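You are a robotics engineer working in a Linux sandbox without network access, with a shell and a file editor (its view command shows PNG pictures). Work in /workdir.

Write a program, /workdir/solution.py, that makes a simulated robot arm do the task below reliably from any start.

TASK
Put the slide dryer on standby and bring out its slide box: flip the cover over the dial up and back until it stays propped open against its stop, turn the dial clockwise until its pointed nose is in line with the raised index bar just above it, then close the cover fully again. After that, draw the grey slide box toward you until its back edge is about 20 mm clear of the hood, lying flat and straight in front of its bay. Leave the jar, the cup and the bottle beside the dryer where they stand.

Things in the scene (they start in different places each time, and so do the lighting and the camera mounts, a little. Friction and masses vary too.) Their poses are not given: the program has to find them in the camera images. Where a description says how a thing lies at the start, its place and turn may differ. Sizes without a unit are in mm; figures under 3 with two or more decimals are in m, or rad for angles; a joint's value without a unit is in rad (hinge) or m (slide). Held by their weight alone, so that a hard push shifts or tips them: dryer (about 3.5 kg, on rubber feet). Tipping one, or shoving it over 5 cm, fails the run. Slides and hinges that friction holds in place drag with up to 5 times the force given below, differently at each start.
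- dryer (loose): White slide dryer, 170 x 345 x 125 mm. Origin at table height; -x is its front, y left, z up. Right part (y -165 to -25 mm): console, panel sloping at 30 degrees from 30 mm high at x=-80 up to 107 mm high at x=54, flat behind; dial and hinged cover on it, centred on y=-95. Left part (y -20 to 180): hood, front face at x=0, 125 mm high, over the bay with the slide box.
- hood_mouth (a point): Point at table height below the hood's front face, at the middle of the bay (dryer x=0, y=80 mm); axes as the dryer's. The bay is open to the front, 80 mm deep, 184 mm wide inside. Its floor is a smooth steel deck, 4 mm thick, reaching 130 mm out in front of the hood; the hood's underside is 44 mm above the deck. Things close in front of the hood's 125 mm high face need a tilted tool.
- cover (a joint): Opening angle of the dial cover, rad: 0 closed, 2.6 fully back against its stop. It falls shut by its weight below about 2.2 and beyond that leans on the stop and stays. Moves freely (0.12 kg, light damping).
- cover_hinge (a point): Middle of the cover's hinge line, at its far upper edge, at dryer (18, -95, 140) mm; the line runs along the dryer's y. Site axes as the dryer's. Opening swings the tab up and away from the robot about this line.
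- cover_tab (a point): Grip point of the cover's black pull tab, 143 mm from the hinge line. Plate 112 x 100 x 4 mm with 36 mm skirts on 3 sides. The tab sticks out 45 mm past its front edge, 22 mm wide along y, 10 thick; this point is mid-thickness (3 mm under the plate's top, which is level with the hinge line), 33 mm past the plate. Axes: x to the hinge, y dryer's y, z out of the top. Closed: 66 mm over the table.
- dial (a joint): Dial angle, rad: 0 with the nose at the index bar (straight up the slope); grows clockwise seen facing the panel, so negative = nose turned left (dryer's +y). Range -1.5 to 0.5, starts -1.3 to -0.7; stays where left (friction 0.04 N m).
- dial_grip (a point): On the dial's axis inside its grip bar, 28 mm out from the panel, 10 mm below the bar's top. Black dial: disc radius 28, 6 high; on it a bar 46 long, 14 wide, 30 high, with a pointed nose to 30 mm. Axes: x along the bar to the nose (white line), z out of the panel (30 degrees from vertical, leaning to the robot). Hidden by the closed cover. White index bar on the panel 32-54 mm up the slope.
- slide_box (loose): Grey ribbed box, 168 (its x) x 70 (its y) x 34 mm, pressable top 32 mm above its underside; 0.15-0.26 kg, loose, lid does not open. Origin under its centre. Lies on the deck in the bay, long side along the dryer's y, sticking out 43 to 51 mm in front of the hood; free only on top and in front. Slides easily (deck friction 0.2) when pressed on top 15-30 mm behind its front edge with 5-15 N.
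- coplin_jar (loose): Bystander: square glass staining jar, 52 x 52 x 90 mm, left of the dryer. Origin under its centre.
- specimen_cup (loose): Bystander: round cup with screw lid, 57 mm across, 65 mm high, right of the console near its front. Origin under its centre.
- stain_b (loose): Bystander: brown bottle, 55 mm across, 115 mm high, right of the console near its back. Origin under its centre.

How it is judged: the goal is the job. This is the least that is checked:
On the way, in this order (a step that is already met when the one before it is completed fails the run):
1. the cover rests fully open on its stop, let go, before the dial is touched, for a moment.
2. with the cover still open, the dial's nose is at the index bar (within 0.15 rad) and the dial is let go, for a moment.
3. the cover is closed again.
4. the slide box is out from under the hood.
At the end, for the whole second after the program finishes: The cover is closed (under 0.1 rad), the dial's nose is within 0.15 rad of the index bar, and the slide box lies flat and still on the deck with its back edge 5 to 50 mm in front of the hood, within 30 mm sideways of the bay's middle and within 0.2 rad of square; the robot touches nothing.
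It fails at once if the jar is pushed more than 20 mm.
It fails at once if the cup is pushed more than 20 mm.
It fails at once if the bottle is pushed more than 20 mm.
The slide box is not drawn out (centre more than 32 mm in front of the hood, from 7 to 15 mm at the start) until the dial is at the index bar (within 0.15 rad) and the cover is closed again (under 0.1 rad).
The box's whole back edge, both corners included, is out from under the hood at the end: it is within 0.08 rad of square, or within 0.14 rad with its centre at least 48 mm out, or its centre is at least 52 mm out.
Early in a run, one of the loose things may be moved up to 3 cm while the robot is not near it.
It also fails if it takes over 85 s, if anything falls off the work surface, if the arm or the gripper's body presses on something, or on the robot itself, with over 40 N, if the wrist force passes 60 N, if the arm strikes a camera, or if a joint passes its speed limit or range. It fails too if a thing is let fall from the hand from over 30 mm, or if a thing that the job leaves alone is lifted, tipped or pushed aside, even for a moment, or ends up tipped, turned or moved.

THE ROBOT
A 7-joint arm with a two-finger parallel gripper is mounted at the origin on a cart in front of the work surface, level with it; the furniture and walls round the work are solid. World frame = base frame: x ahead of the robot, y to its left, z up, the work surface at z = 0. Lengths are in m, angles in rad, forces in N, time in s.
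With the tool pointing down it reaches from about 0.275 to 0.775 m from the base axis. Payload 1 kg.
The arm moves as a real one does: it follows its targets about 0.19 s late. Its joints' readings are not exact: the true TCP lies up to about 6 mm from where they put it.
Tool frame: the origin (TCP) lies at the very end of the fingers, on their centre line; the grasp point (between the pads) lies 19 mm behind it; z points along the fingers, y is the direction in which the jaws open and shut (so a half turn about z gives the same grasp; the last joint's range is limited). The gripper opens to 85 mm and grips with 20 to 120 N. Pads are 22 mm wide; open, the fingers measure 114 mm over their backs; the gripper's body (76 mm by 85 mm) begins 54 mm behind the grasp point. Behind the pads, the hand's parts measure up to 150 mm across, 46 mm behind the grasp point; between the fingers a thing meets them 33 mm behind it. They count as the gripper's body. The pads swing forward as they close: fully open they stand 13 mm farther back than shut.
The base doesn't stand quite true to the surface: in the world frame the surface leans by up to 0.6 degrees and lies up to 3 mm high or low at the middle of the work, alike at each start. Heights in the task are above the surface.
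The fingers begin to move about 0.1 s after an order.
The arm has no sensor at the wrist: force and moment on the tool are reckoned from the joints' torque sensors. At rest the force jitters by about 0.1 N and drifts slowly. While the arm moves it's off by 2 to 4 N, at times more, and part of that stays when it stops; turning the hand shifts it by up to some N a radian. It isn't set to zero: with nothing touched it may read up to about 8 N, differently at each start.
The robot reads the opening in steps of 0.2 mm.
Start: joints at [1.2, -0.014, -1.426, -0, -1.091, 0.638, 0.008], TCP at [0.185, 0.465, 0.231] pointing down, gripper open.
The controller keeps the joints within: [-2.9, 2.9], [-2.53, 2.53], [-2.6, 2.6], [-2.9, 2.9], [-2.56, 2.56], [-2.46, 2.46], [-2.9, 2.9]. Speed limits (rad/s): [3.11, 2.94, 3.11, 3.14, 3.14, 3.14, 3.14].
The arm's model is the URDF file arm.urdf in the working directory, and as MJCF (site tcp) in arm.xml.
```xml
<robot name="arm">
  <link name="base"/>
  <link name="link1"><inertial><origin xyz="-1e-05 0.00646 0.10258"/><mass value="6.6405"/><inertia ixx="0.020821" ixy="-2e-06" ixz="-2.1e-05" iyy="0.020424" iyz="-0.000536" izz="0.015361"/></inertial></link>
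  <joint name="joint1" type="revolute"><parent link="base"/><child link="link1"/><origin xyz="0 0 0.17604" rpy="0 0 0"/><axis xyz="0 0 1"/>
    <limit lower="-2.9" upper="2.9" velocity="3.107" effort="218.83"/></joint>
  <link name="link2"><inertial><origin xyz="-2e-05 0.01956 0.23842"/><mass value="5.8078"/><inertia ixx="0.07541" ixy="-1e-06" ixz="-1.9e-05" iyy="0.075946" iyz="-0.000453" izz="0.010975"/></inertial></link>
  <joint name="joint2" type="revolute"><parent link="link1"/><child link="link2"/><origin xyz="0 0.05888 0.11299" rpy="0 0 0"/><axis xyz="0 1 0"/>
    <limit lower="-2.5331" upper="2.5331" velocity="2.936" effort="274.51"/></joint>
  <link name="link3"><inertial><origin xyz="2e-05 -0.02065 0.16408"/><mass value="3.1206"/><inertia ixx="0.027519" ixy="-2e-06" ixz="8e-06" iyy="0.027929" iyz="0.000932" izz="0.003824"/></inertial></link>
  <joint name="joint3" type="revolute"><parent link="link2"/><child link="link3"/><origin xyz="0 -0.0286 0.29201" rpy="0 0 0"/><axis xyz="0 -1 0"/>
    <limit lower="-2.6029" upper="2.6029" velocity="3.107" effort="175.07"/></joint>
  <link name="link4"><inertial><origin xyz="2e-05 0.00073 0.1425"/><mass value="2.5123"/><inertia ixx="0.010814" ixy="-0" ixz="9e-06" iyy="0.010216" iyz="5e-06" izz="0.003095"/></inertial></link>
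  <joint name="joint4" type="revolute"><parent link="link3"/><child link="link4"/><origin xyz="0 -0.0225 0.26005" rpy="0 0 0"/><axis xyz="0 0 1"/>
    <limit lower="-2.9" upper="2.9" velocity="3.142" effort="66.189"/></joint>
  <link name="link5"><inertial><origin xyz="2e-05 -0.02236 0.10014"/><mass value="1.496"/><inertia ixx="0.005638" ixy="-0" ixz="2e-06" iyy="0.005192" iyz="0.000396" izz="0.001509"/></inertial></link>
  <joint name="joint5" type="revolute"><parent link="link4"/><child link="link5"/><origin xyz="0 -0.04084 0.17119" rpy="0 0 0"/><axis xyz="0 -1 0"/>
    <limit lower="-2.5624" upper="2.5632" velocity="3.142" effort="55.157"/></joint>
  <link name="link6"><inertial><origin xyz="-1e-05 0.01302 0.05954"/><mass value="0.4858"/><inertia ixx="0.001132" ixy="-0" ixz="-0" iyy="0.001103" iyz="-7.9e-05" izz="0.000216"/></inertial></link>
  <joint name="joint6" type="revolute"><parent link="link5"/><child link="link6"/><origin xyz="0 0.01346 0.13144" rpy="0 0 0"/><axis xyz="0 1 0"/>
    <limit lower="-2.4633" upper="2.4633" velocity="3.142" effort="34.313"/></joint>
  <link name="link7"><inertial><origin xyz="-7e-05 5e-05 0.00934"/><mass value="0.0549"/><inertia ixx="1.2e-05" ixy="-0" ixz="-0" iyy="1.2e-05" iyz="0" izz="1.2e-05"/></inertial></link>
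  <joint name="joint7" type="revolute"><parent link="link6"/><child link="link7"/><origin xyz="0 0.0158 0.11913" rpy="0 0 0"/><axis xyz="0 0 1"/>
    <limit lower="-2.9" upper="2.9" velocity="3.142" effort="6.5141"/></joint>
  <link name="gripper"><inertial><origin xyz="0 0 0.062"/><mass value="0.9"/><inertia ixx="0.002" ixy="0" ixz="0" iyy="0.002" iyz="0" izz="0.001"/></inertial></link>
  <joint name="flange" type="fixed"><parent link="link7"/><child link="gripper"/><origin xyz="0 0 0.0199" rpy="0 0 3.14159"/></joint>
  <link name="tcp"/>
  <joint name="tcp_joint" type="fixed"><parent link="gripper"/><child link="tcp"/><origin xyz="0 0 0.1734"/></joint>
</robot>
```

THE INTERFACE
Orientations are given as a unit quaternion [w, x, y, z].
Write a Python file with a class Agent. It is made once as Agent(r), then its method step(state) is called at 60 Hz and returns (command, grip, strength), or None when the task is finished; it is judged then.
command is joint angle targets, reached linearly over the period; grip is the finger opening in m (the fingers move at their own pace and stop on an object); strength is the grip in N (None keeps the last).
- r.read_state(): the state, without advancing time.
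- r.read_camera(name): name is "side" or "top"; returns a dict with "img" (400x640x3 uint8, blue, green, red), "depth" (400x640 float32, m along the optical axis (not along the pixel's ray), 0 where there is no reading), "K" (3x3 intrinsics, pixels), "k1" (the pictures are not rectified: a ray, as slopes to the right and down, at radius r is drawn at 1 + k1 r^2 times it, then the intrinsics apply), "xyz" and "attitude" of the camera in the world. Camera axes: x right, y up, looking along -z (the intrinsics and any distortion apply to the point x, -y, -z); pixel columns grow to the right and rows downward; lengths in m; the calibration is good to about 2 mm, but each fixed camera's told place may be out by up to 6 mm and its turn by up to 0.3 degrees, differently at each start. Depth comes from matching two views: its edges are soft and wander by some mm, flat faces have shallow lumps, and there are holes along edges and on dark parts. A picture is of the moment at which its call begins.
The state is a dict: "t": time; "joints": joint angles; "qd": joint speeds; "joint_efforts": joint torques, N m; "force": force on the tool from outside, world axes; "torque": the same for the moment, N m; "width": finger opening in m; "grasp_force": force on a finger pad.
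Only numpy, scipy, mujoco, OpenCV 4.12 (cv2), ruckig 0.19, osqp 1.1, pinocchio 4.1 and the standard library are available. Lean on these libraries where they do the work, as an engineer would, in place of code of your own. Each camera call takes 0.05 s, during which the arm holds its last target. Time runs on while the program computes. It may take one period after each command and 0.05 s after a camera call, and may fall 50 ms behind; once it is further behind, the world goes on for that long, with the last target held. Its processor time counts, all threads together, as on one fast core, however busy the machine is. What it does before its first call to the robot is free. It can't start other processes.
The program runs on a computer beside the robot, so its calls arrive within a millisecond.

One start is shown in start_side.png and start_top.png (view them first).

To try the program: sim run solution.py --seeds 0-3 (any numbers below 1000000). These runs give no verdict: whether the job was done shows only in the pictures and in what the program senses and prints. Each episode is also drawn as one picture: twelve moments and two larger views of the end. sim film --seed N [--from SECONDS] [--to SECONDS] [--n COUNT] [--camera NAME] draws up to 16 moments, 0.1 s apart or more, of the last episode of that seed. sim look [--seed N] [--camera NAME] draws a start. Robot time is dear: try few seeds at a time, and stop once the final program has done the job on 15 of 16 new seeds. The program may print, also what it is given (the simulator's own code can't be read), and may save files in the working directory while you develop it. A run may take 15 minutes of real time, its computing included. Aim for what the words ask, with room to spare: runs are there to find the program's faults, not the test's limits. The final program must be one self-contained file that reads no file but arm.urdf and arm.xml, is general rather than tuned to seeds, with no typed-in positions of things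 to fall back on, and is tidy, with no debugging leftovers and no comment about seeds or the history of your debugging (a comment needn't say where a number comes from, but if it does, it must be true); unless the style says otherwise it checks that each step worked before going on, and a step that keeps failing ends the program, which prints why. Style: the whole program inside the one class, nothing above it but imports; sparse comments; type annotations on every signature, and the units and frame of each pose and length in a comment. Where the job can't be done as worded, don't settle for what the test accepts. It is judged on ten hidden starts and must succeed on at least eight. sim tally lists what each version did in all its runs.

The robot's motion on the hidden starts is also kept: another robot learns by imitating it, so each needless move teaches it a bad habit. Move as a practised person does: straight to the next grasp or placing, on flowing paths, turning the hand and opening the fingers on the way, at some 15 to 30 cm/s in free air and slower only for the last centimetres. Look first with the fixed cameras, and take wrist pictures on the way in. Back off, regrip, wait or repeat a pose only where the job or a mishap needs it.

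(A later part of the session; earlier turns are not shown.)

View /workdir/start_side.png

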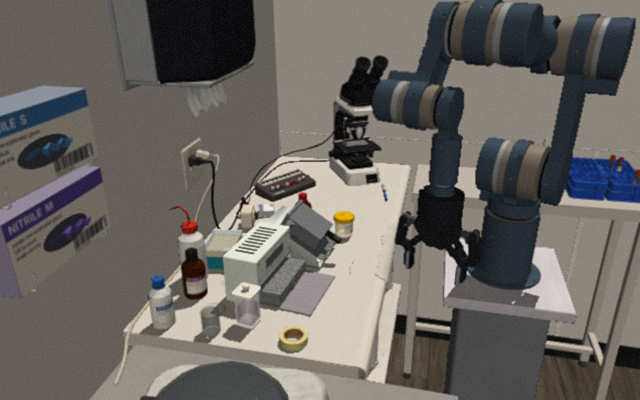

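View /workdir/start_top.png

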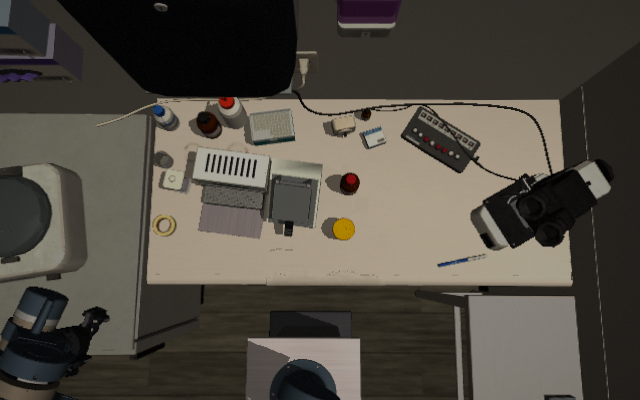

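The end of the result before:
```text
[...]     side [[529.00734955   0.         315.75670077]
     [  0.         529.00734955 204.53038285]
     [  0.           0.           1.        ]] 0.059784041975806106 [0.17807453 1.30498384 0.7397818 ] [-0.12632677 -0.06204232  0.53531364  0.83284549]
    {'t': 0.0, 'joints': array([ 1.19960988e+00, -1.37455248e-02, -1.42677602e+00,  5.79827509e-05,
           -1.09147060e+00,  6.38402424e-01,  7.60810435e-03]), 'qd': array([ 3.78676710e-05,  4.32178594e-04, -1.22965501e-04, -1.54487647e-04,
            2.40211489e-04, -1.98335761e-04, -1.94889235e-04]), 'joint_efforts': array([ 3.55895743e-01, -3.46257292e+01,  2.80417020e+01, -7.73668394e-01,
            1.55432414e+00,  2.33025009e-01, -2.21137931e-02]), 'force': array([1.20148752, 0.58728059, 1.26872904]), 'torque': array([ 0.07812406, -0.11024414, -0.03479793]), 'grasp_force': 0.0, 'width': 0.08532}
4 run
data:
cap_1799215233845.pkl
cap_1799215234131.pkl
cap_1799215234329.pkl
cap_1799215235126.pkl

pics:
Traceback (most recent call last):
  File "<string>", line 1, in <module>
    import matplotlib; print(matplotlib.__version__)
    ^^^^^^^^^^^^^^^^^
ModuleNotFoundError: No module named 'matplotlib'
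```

```bash
cd /workdir; cat > dev/v.py <<'E'
import numpy as np, pickle, glob, cv2
from scipy.spatial.transform import Rotation as Rot
def load(): return [pickle.load(open(f,'rb')) for f in sorted(glob.glob('/workdir/data/cap_*.pkl'))]
def camR(c):
    w,x,y,z=c['attitude']; return Rot.from_quat([x,y,z,w]).as_matrix()@np.diag([1,-1,-1])
def cloud(c,depth=None):
    K=c['K'];v,u=np.mgrid[:400,:640]
    xd=(u-K[0,2])/K[0,0];yd=(v-K[1,2])/K[1,1];x,y=xd,yd
    for _ in range(5):
        s=1+c['k1']*(x*x+y*y);x,y=xd/s,yd/s
    d=c['depth'] if depth is None else depth
    return np.stack([x*d,y*d,d],-1)@camR(c).T+c['xyz']
def proj(c,P):
    p=(np.asarray(P)-c['xyz'])@camR(c);x=p[...,0]/p[...,2];y=p[...,1]/p[...,2];s=1+c['k1']*(x*x+y*y);K=c['K']
    return np.stack([x*s*K[0,0]+K[0,2],y*s*K[1,1]+K[1,2]],-1)
if __name__=='__main__':
    rows=[];rs=[]
    for d in load():
        c=d['top'][0];P=cloud(c)
        h=cv2.applyColorMap(np.clip((P[...,2]+.01)/.16*255,0,255).astype(np.uint8),cv2.COLORMAP_TURBO);h[c['depth']==0]=0
        rows.append(np.hstack([cv2.resize(a[110:280,150:400],None,fx=3,fy=3,interpolation=cv2.INTER_CUBIC if i==0 else 0) for i,a in enumerate((c['img'],h))]))
        c=d['side'][0];P=cloud(c)
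        h=cv2.applyColorMap(np.clip((P[...,2]+.01)/.16*255,0,255).astype(np.uint8),cv2.COLORMAP_TURBO);h[c['depth']==0]=0
        rs.append(np.hstack([cv2.resize(a[180:350,160:410],None,fx=3,fy=3,interpolation=cv2.INTER_CUBIC if i==0 else 0) for i,a in enumerate((c['img'],h))]))
    cv2.imwrite('data/t.png',np.vstack(rows));cv2.imwrite('data/s.png',np.vstack(rs))
E
python dev/v.py
```

View /workdir/data/t.png

View /workdir/data/s.png

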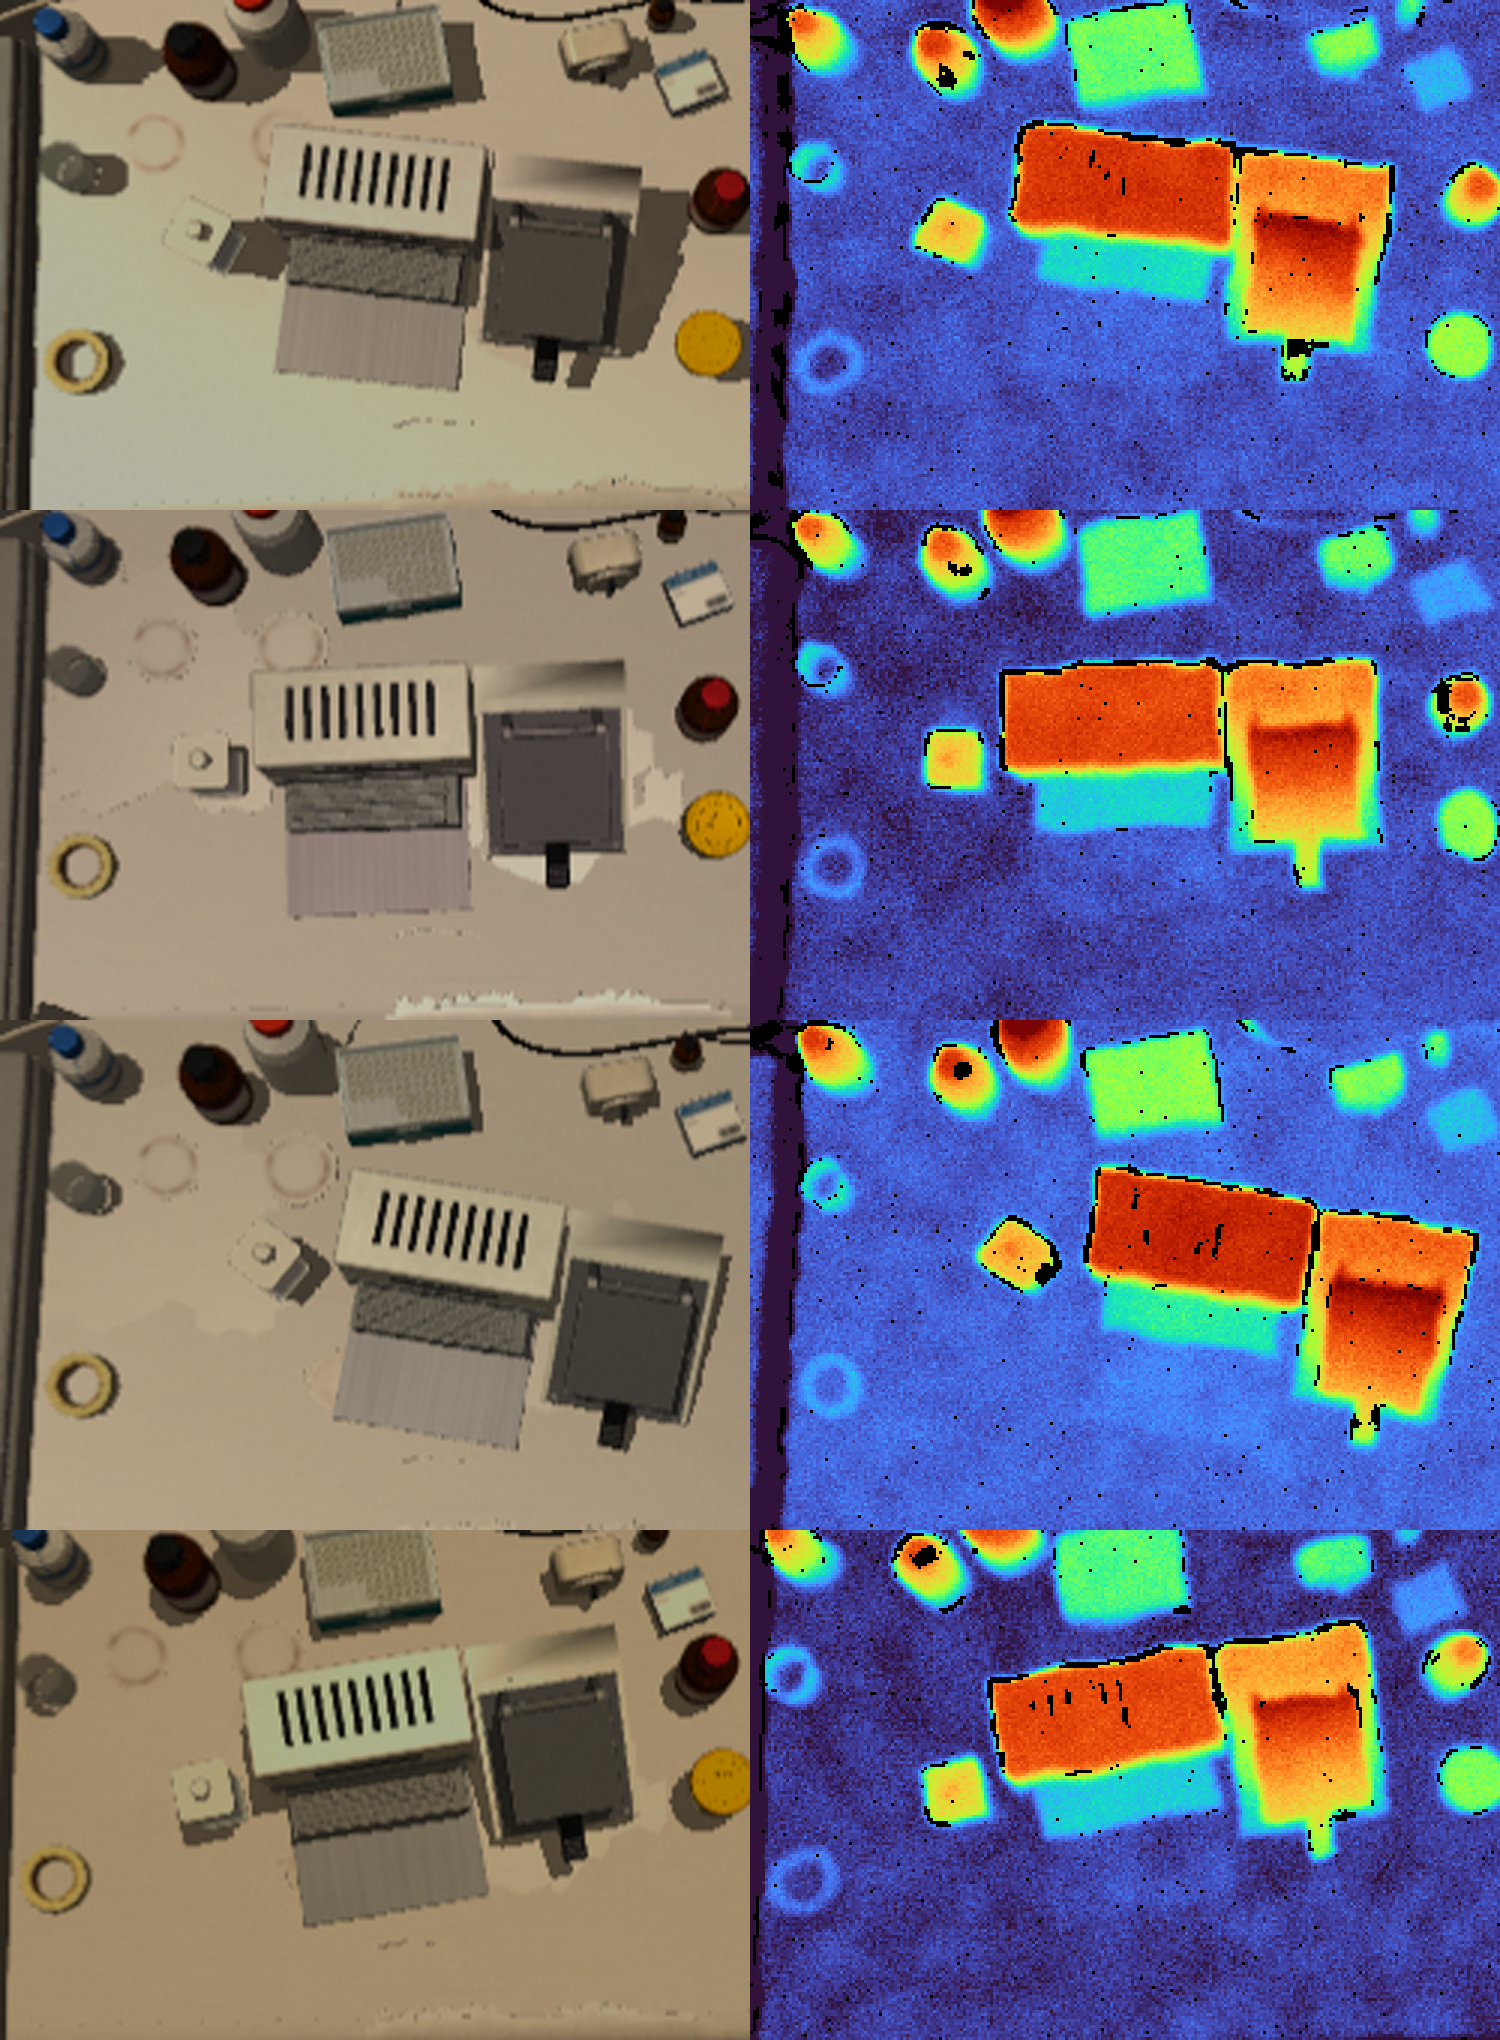

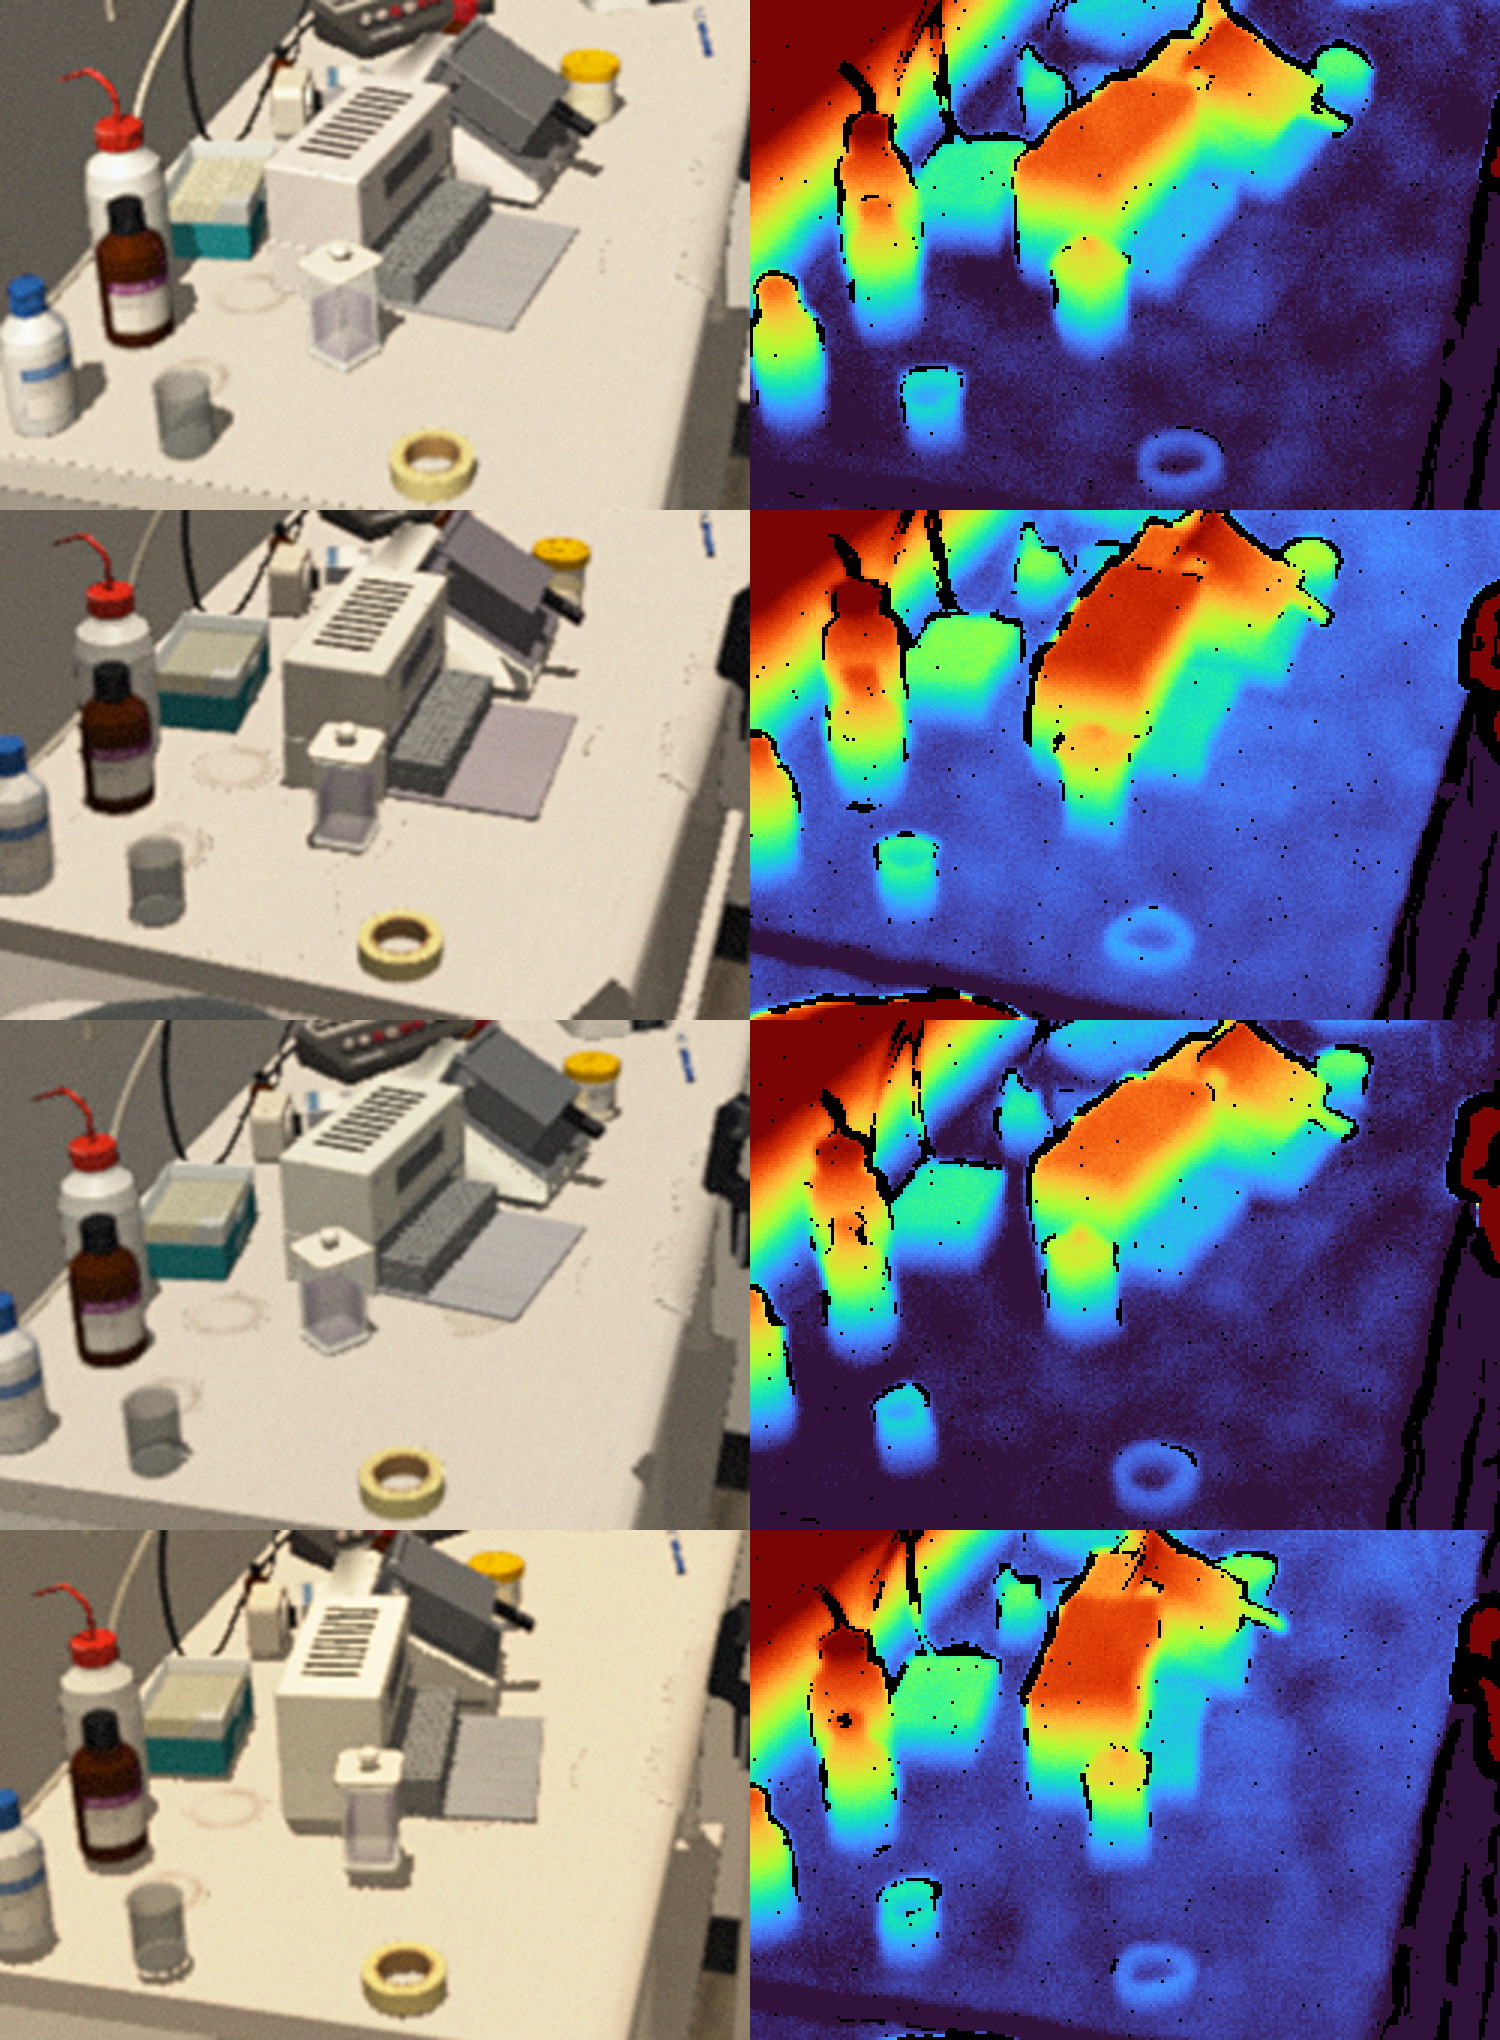

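```bash
cd /workdir; sim look --seed 1; sim look --seed 1 --camera foo; ls pics; cat > dev/ob.py <<'E'
from v import *
d=load()[1]
im=np.full((900,1800,3),255,np.uint8)
for n in('top','side'):
    c=d[n][0];P=cloud(c)[c['depth']>0];col=c['img'][c['depth']>0]
    m=(P[:,0]>-.1)&(P[:,0]<1.05)&(P[:,2]>-.05)&(P[:,2]<1.1)&(abs(P[:,1]-.1)<.5)
    P=P[m];col=col[m]
    im[(850-P[:,2]*750).astype(int),(P[:,0]*750+100).astype(int)]=col
    m=(P[:,0]>.4)&(P[:,0]<.85)
    im[(850-P[m,2]*750).astype(int),(1400-P[m,1]*750).astype(int)]=col[m]
for k in range(11):
    cv2.line(im,(0,850-75*k),(1800,850-75*k),(0,0,255),1);cv2.line(im,(100+75*k,0),(100+75*k,900),(0,0,255),1)
    cv2.line(im,(1400+75*(k-6),0),(1400+75*(k-6),900),(255,0,0) if k!=6 else (0,255,0),1)
cv2.imwrite('data/o.png',im)
a=d['top'][0]['depth'];b=d['top'][1]['depth'];m=(a>0)&(b>0);m[:110]=0;m[280:]=0;m[:,:160]=0;m[:,500:]=0
print(np.median(abs(a-b)[m]),np.std(d['top'][0]['img'].astype(float)-d['top'][1]['img']))
E
python dev/ob.py
```

View /workdir/data/o.png

```text
picture: /workdir/pics/look_1.png
look_1.png
0.0032889843 1.3261710659048576
refused: cameras: side, top
```

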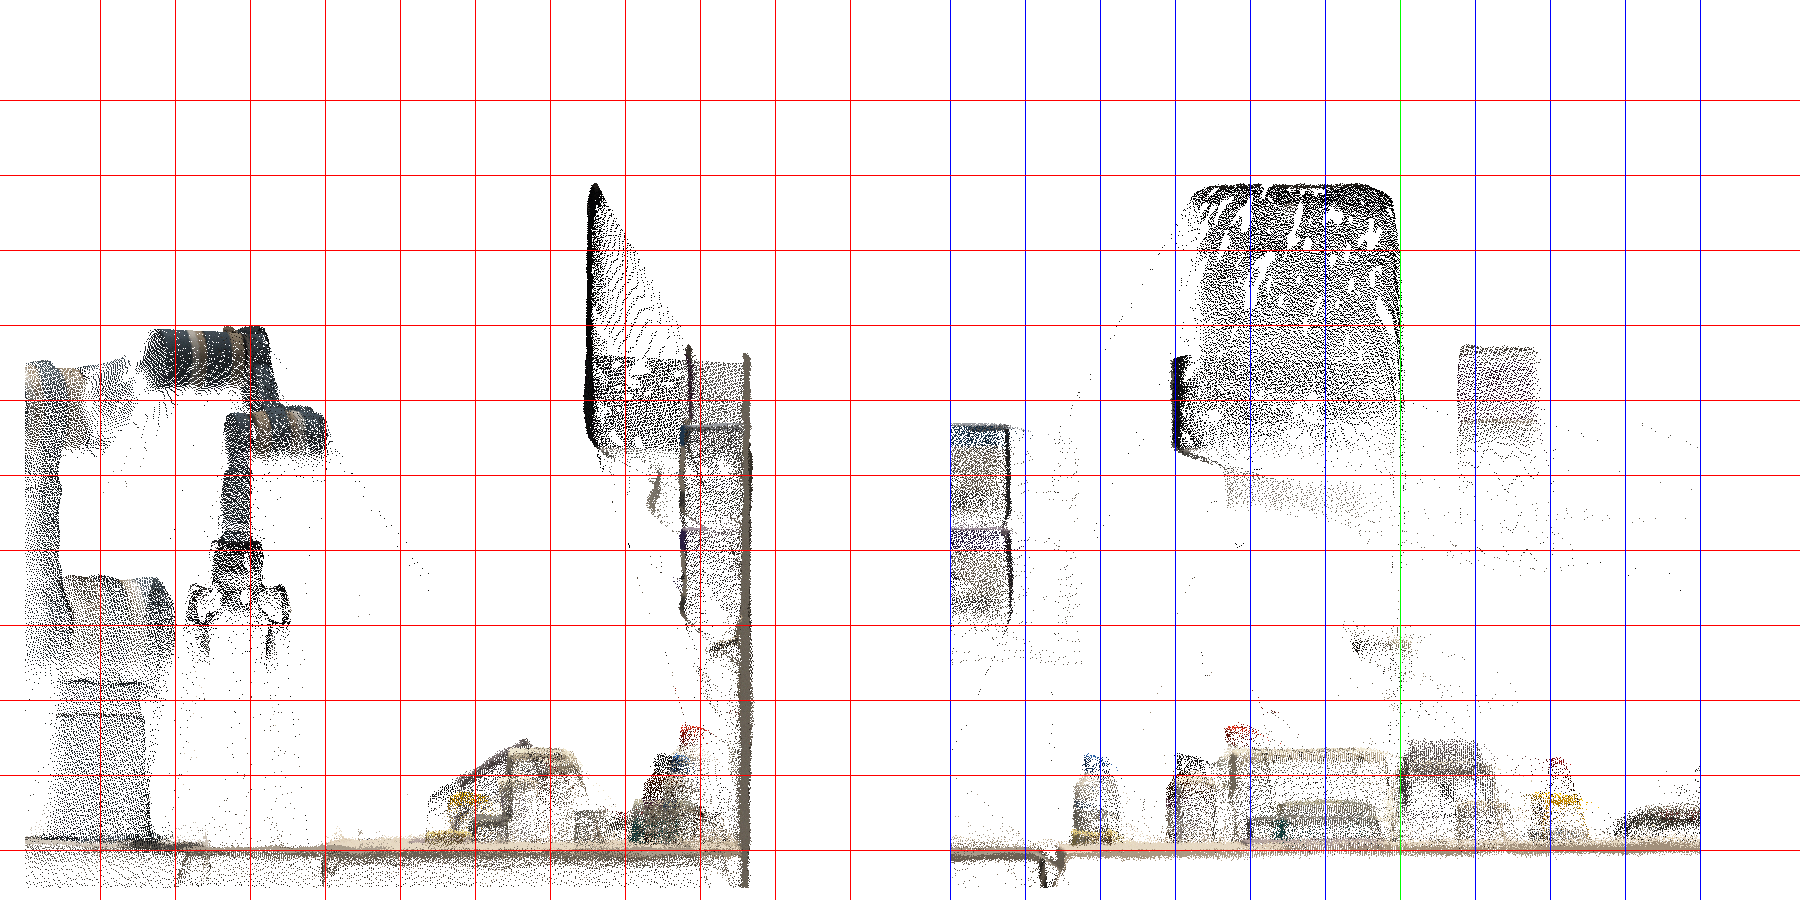

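```bash
cd /workdir; cat > dev/fit.py <<'E'
from v import *
import time
from scipy.optimize import least_squares
from scipy.ndimage import map_coordinates
def height(x,y):
    h=np.zeros_like(x)
    h=np.where((x>-.13)&(x<0)&(abs(y-.08)<.092),.004,h)
    h=np.where((x>-.047)&(x<0)&(abs(y-.08)<.084),.037,h)
    h=np.where((x>0)&(x<.09)&(abs(y-.08)<.1),.125,h)
    h=np.where((x>-.08)&(x<.09)&(abs(y+.095)<.07),np.minimum(.107,.03+(x+.08)*.577),h)
    h=np.where((x>-.079)&(x<.018)&(abs(y+.095)<.05),.14+(x-.018)*.577,h)
    return h
def coarse(c):
    P=cloud(c);ok=(c['depth']>0)
    s=.005;x0,y0=.25,-.45;n=(130,200)
    p=P[ok&(P[...,2]>-.03)&(P[...,2]<.2)]
    i=((p[:,0]-x0)/s).astype(int);j=((p[:,1]-y0)/s).astype(int);m=(i>=0)&(i<n[0])&(j>=0)&(j<n[1])
    k=i[m]*n[1]+j[m];cnt=np.bincount(k,minlength=n[0]*n[1]);H=(np.bincount(k,p[m,2],n[0]*n[1])/np.maximum(cnt,1)).reshape(n).astype(np.float32)
    gx,gy=np.mgrid[-30:31,-42:43]*s;best=(9e9,)
    for a in np.arange(-.5,.51,.05):
        T=height(np.cos(a)*gx+np.sin(a)*gy,-np.sin(a)*gx+np.cos(a)*gy).astype(np.float32)
        r=cv2.matchTemplate(H,T,cv2.TM_CCOEFF_NORMED);_,v,_,l=cv2.minMaxLoc(r)
        if -v<best[0]:best=(-v,x0+(l[1]+30.5)*s,y0+(l[0]+42.5)*s,a)
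    return best
def W(p,L):
    c,s=np.cos(p[3]),np.sin(p[3]);return np.asarray(L)@np.array([[c,s,0],[-s,c,0],[0,0,1]])+p[:3]
def rect(c,p,zf,sc=.0005):
    x,y=np.mgrid[.12:-.16:-sc,.21:-.2:-sc]
    uv=proj(c,W(p,np.stack([x,y,zf(x,y)],-1))).astype(np.float32)
    im=cv2.remap(c['img'],uv[...,0],uv[...,1],cv2.INTER_CUBIC)
    im=(255*(im/255.)**.6).astype(np.uint8)
    return im
if __name__=='__main__':
    out=[]
    for d in load():
        c=d['top'][0];t=time.time();b=coarse(c);print(b,time.time()-t)
        p=np.array([b[1],b[2],0,b[3]])
        im=rect(c,p,lambda x,y:np.where(y>-.022,np.where(x>-.01,.125,np.where(x>-.06,.037,.004)),np.minimum(.14+(x-.018)*.577,.14)))
        for k in np.arange(-.15,.21,.05):
            cv2.line(im,(0,int(round((.12-k)*2000))),(820,int(round((.12-k)*2000))),(0,0,255));cv2.line(im,(int(round((.21-k)*2000)),0),(int(round((.21-k)*2000)),560),(0,0,255))
        out.append(im)
    cv2.imwrite('data/o.png',np.vstack([np.hstack(out[:2]),np.hstack(out[2:4])]))
E
python dev/fit.py
```

View /workdir/data/o.png

```text
(-0.9343686699867249, 0.5625, 0.03249999999999997, np.float64(-0.15000000000000008)) 0.06910276412963867
(-0.9414365887641907, 0.5525, 0.03249999999999997, np.float64(0.04999999999999982)) 0.05163931846618652
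(-0.9404280781745911, 0.5425, -0.027500000000000024, np.float64(-0.15000000000000008)) 0.04949164390563965
(-0.9380266070365906, 0.5675, 0.027500000000000024, np.float64(0.1499999999999999)) 0.05014228820800781
```

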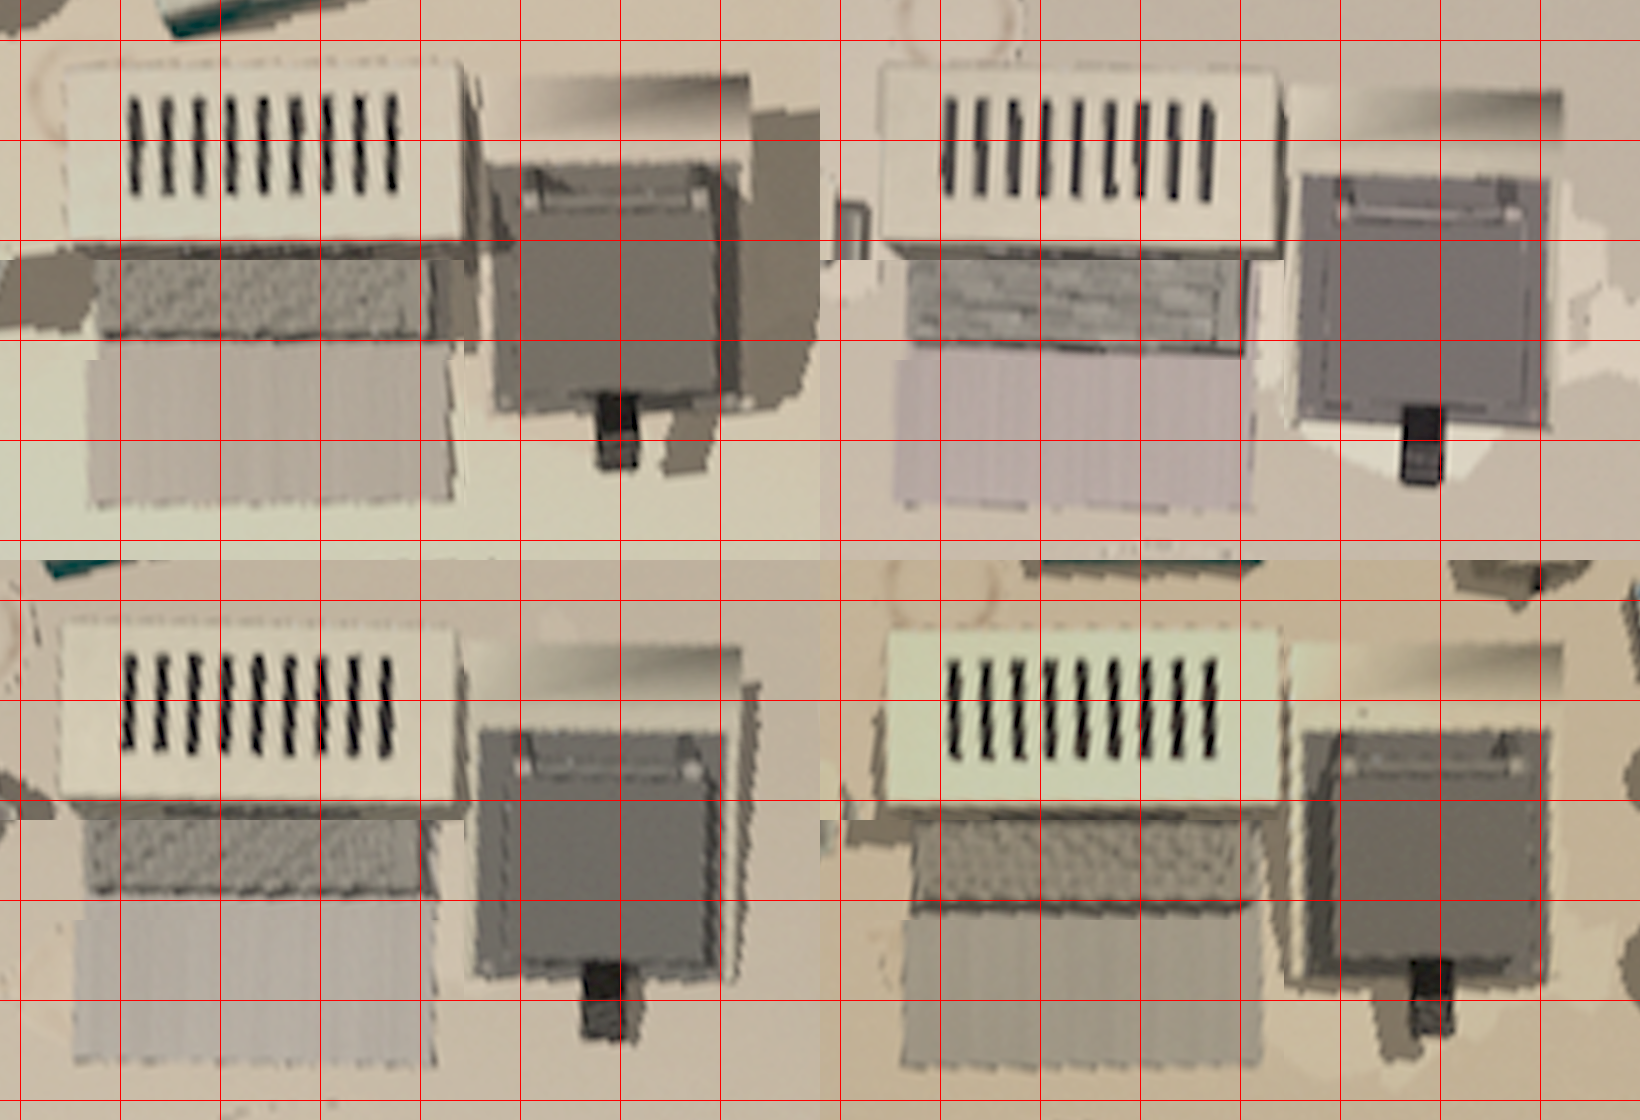

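```bash
cd /workdir; cat > dev/fit2.py <<'E'
from fit import *
S,C=.5,np.sqrt(.75)
def cover(a,y,n): return [.018-a*C-n*S,-.095+y,.14-a*S+n*C]
def panel(x,y): return [x,-.095+y,.03+(x+.08)*S/C]
def edges():
    E=[]
    def add(name,a,b,dark,n): 
        for t in (np.arange(n)+.5)/n: E.append((name,np.add(a,t*np.subtract(b,a)),np.subtract(b,a)/np.linalg.norm(np.subtract(b,a)),np.array(dark,float)))
    add('hoodfront',[0,-.015,.125],[0,.175,.125],[-1,0,0],30)
    add('hoodback',[.09,-.015,.125],[.09,.175,.125],[1,0,0],30)
    add('hoodleft',[.005,.18,.125],[.085,.18,.125],[0,1,0],15)
    add('hoodright',[.005,-.02,.125],[.085,-.02,.125],[0,-1,0],15)
    for k in range(-4,5):
        y=.08+.016*k
        add('ventL',[.025,y+.003,.125],[.065,y+.003,.125],[0,-1,0],4);add('ventR',[.025,y-.003,.125],[.065,y-.003,.125],[0,1,0],4)
        add('ventF',[.02,y-.001,.125],[.02,y+.001,.125],[1,0,0],1);add('ventB',[.07,y-.001,.125],[.07,y+.001,.125],[-1,0,0],1)
    add('deckF',[-.13,-.005,.002],[-.13,.165,.002],[1,0,0],30)
    add('deckL',[-.125,.172,.004],[-.06,.172,.004],[0,-1,0],12)
    add('deckR',[-.125,-.012,.004],[-.06,-.012,.004],[0,1,0],12)
    add('tabL',cover(.13,.011,0),cover(.152,.011,0),[0,-1,0],8)
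    add('tabR',cover(.13,-.011,0),cover(.152,-.011,0),[0,1,0],8)
    add('tabF',cover(.155,-.008,0),cover(.155,.008,0),[1,0,0],6)
    add('panL',panel(-.07,.065),panel(.04,.065),[0,-1,0],20)
    add('panR',panel(-.07,-.065),panel(.04,-.065),[0,1,0],20)
    add('panB',panel(.049,-.06),panel(.049,.06),[-1,0,0],20)
    add('panF',panel(-.075,-.06),panel(-.075,.06),[1,0,0],20)
    return [np.array(x) for x in zip(*E)]
N,EP,ED,EK=edges()
def faces():
    return np.array([[x,y,.125] for x in (.012,.03,.06,.078) for y in np.linspace(-.005,.165,12)]+[[x,y,.004] for x in (-.115,-.1,-.085,-.07) for y in np.linspace(0,.15,10)]+[cover(a,y,0) for a in np.linspace(.025,.095,6) for y in np.linspace(-.035,.035,6)])
FP=faces()
def refine(c,p,use):
    g=cv2.GaussianBlur(cv2.cvtColor(c['img'],cv2.COLOR_BGR2GRAY).astype(np.float32),(0,0),.6)
    p=p.copy();w=np.isin(N,use)
    dep=lambda p:((W(p,FP)-c['xyz'])@camR(c))[:,2]
    for rng in (2.5,2.5,1.5,1.5,1.5):
        uv=proj(c,W(p,EP));t=proj(c,W(p,EP+1e-3*ED))-uv;n=t[:,::-1]*[1,-1];n/=np.linalg.norm(n,axis=1)[:,None]
        n*=np.sign(((proj(c,W(p,EP+1e-3*EK))-uv)*n).sum(1))[:,None]
        o=np.arange(-rng,rng+.01,.1);q=uv[:,None]+o[None,:,None]*n[:,None]
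        f=lambda q:map_coordinates(g,[q[...,1],q[...,0]],order=1)
        gr=f(q-.5*n[:,None])-f(q+.5*n[:,None]);k=gr.argmax(1);r=o[k];ok=(gr.max(1)>4)&(k>0)&(k<len(o)-1)
        fu=np.round(proj(c,W(p,FP))).astype(int);dm=c['depth'][fu[:,1],fu[:,0]];rd=(dm-dep(p))/.004
        J=np.stack([np.r_[((proj(c,W(p+e,EP))-uv)*n).sum(1)/.5,(dep(p+e)-dep(p))/.004]/1e-4 for e in np.eye(4)*1e-4],1)
        R=np.r_[r/.5,rd];m=np.r_[ok&w,(dm>0)&(abs(rd)<6)]
        dp=np.zeros(4)
        for _ in range(5):
            ww=m/(1+((R-J@dp)/1.5)**2);dp=np.linalg.solve(J.T@(J*ww[:,None]),J.T@(ww*R))
        p+=dp
    px=np.linalg.norm(proj(c,W(p,EP+1e-3*EK))-uv*0-proj(c,W(p,EP)),axis=1)
    return p,{a:(round(float(np.median((r/px)[ok&(N==a)])),1) if (ok&(N==a)).any() else None,int(100*ok[N==a].mean())) for a in dict.fromkeys(N.tolist())},[round(float(np.median(x))*4,1) for x in (rd[:48],rd[48:88],rd[88:])]
if __name__=='__main__':
  np.set_printoptions(precision=4,suppress=True);out=[]
  for d in load():
    c=d['top'][0];b=coarse(c);p=np.array([b[1],b[2],0,b[3]])
    p,r,z=refine(c,p,['hoodfront','ventL','ventR','tabL','tabR','deckF','deckL','hoodright','panL','panR']);print('top ',p,r,z)
    c2=d['side'][0];p2,r,z=refine(c2,p,['hoodfront','hoodleft','deckF','deckL','ventF','ventB','tabF']);print('side',p2,r,z)
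    row=[]
    for cc,pp in((c,p),(c2,p2)):
        uv=proj(cc,W(pp,EP));u0=(uv.mean(0)-[80,65]).astype(int);im=cv2.resize(cc['img'][u0[1]:u0[1]+130,u0[0]:u0[0]+160],None,fx=5,fy=5,interpolation=cv2.INTER_CUBIC)
        for a in (uv-u0+.5)*5-.5: cv2.circle(im,tuple(np.round(a).astype(int).tolist()),1,(0,0,255),-1)
        row.append(im)
    out.append(np.hstack(row))
  cv2.imwrite('data/o.png',np.vstack(out[1:4:2]))
E
python dev/fit2.py
```

View /workdir/data/o.png

```text
top  [ 0.5613  0.0301  0.0036 -0.1324] {'hoodfront': (-1.1, 100), 'hoodback': (-3.1, 83), 'hoodleft': (-2.5, 100), 'hoodright': (-1.6, 100), 'ventL': (0.0, 100), 'ventR': (-0.6, 100), 'ventF': (3.6, 33), 'ventB': (-3.2, 88), 'deckF': (-1.0, 100), 'deckL': (1.3, 100), 'deckR': (-0.3, 100), 'tabL': (-0.6, 100), 'tabR': (0.1, 100), 'tabF': (0.1, 100), 'panL': (0.6, 100), 'panR': (0.7, 100), 'panB': (3.6, 20), 'panF': (-1.2, 25)} [-0.5, 0.4, 0.1]
side [ 0.5586 -0.0076 -0.007  -0.1188] {'hoodfront': (-0.3, 96), 'hoodback': (0.4, 80), 'hoodleft': (0.6, 66), 'hoodright': (-1.8, 40), 'ventL': (4.0, 50), 'ventR': (4.4, 63), 'ventF': (3.5, 55), 'ventB': (1.0, 66), 'deckF': (-0.6, 80), 'deckL': (None, 0), 'deckR': (5.2, 8), 'tabL': (-1.2, 12), 'tabR': (None, 0), 'tabF': (None, 0), 'panL': (3.7, 25), 'panR': (None, 0), 'panB': (-1.3, 95), 'panF': (0.8, 70)} [0.5, 0.9, 0.3]
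top  [0.5488 0.0344 0.0005 0.0398] {'hoodfront': (-1.5, 100), 'hoodback': (-3.1, 80), 'hoodleft': (-3.5, 33), 'hoodright': (-1.1, 100), 'ventL': (-0.5, 100), 'ventR': (-0.8, 100), 'ventF': (3.3, 55), 'ventB': (-3.2, 88), 'deckF': (-2.6, 90), 'deckL': (2.8, 100), 'deckR': (1.6, 100), 'tabL': (-1.1, 100), 'tabR': (0.6, 100), 'tabF': (-2.3, 100), 'panL': (0.6, 100), 'panR': (0.3, 100), 'panB': (3.8, 10), 'panF': (0.6, 10)} [1.1, -2.0, -0.2]
side [0.5461 0.0471 0.0072 0.0363] {'hoodfront': (0.0, 100), 'hoodback': (-1.9, 80), 'hoodleft': (0.4, 100), 'hoodright': (3.5, 86), 'ventL': (4.1, 77), 'ventR': (-5.0, 75), 'ventF': (3.3, 33), 'ventB': (-2.8, 77), 'deckF': (-0.3, 100), 'deckL': (0.0, 100), 'deckR': (-3.8, 100), 'tabL': (-2.5, 100), 'tabR': (-7.7, 62), 'tabF': (0.4, 100), 'panL': (7.5, 20), 'panR': (2.6, 15), 'panB': (3.3, 85), 'panF': (2.3, 75)} [-0.6, -0.8, 3.6]
top  [ 0.5394 -0.0252  0.0089 -0.1663] {'hoodfront': (-1.1, 100), 'hoodback': (-3.0, 70), 'hoodleft': (-3.0, 86), 'hoodright': (-2.2, 100), 'ventL': (0.0, 100), 'ventR': (-0.5, 100), 'ventF': (2.7, 77), 'ventB': (-2.8, 100), 'deckF': (-1.4, 100), 'deckL': (2.8, 100), 'deckR': (1.0, 100), 'tabL': (-1.5, 100), 'tabR': (0.3, 75), 'tabF': (0.0, 100), 'panL': (0.8, 100), 'panR': (1.8, 100), 'panB': (3.5, 40), 'panF': (3.4, 5)} [-0.0, -1.5, -0.1]
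side [ 0.5577 -0.0602 -0.0061 -0.2339] {'hoodfront': (0.0, 80), 'hoodback': (2.2, 33), 'hoodleft': (-0.4, 53), 'hoodright': (2.5, 33), 'ventL': (2.3, 38), 'ventR': (3.6, 38), 'ventF': (2.4, 66), 'ventB': (2.7, 22), 'deckF': (None, 0), 'deckL': (3.2, 25), 'deckR': (3.9, 75), 'tabL': (None, 0), 'tabR': (None, 0), 'tabF': (2.3, 33), 'panL': (4.0, 20), 'panR': (-6.9, 15), 'panB': (-1.4, 5), 'panF': (-1.0, 10)} [44.0, -0.5, -21.0]
top  [ 0.5648  0.0263 -0.0023  0.1567] {'hoodfront': (-1.4, 100), 'hoodback': (-1.2, 100), 'hoodleft': (-2.3, 93), 'hoodright': (-0.8, 100), 'ventL': (-0.1, 100), 'ventR': (-0.5, 100), 'ventF': (None, 0), 'ventB': (None, 0), 'deckF': (-1.7, 100), 'deckL': (1.0, 100), 'deckR': (1.9, 100), 'tabL': (-1.5, 100), 'tabR': (0.1, 100), 'tabF': (0.4, 100), 'panL': (1.0, 100), 'panR': (0.6, 100), 'panB': (3.2, 60), 'panF': (1.3, 10)} [-0.5, -1.6, 2.5]
side [0.5662 0.0235 0.0006 0.1538] {'hoodfront': (0.1, 100), 'hoodback': (-0.6, 86), 'hoodleft': (0.5, 100), 'hoodright': (2.6, 86), 'ventL': (3.2, 77), 'ventR': (-6.2, 91), 'ventF': (2.7, 11), 'ventB': (-2.2, 77), 'deckF': (-0.3, 100), 'deckL': (0.2, 100), 'deckR': (-6.5, 58), 'tabL': (-6.2, 87), 'tabR': (-6.7, 100), 'tabF': (0.6, 100), 'panL': (5.7, 30), 'panR': (6.2, 80), 'panB': (3.4, 35), 'panF': (-4.4, 5)} [0.7, -5.5, 8.3]
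```

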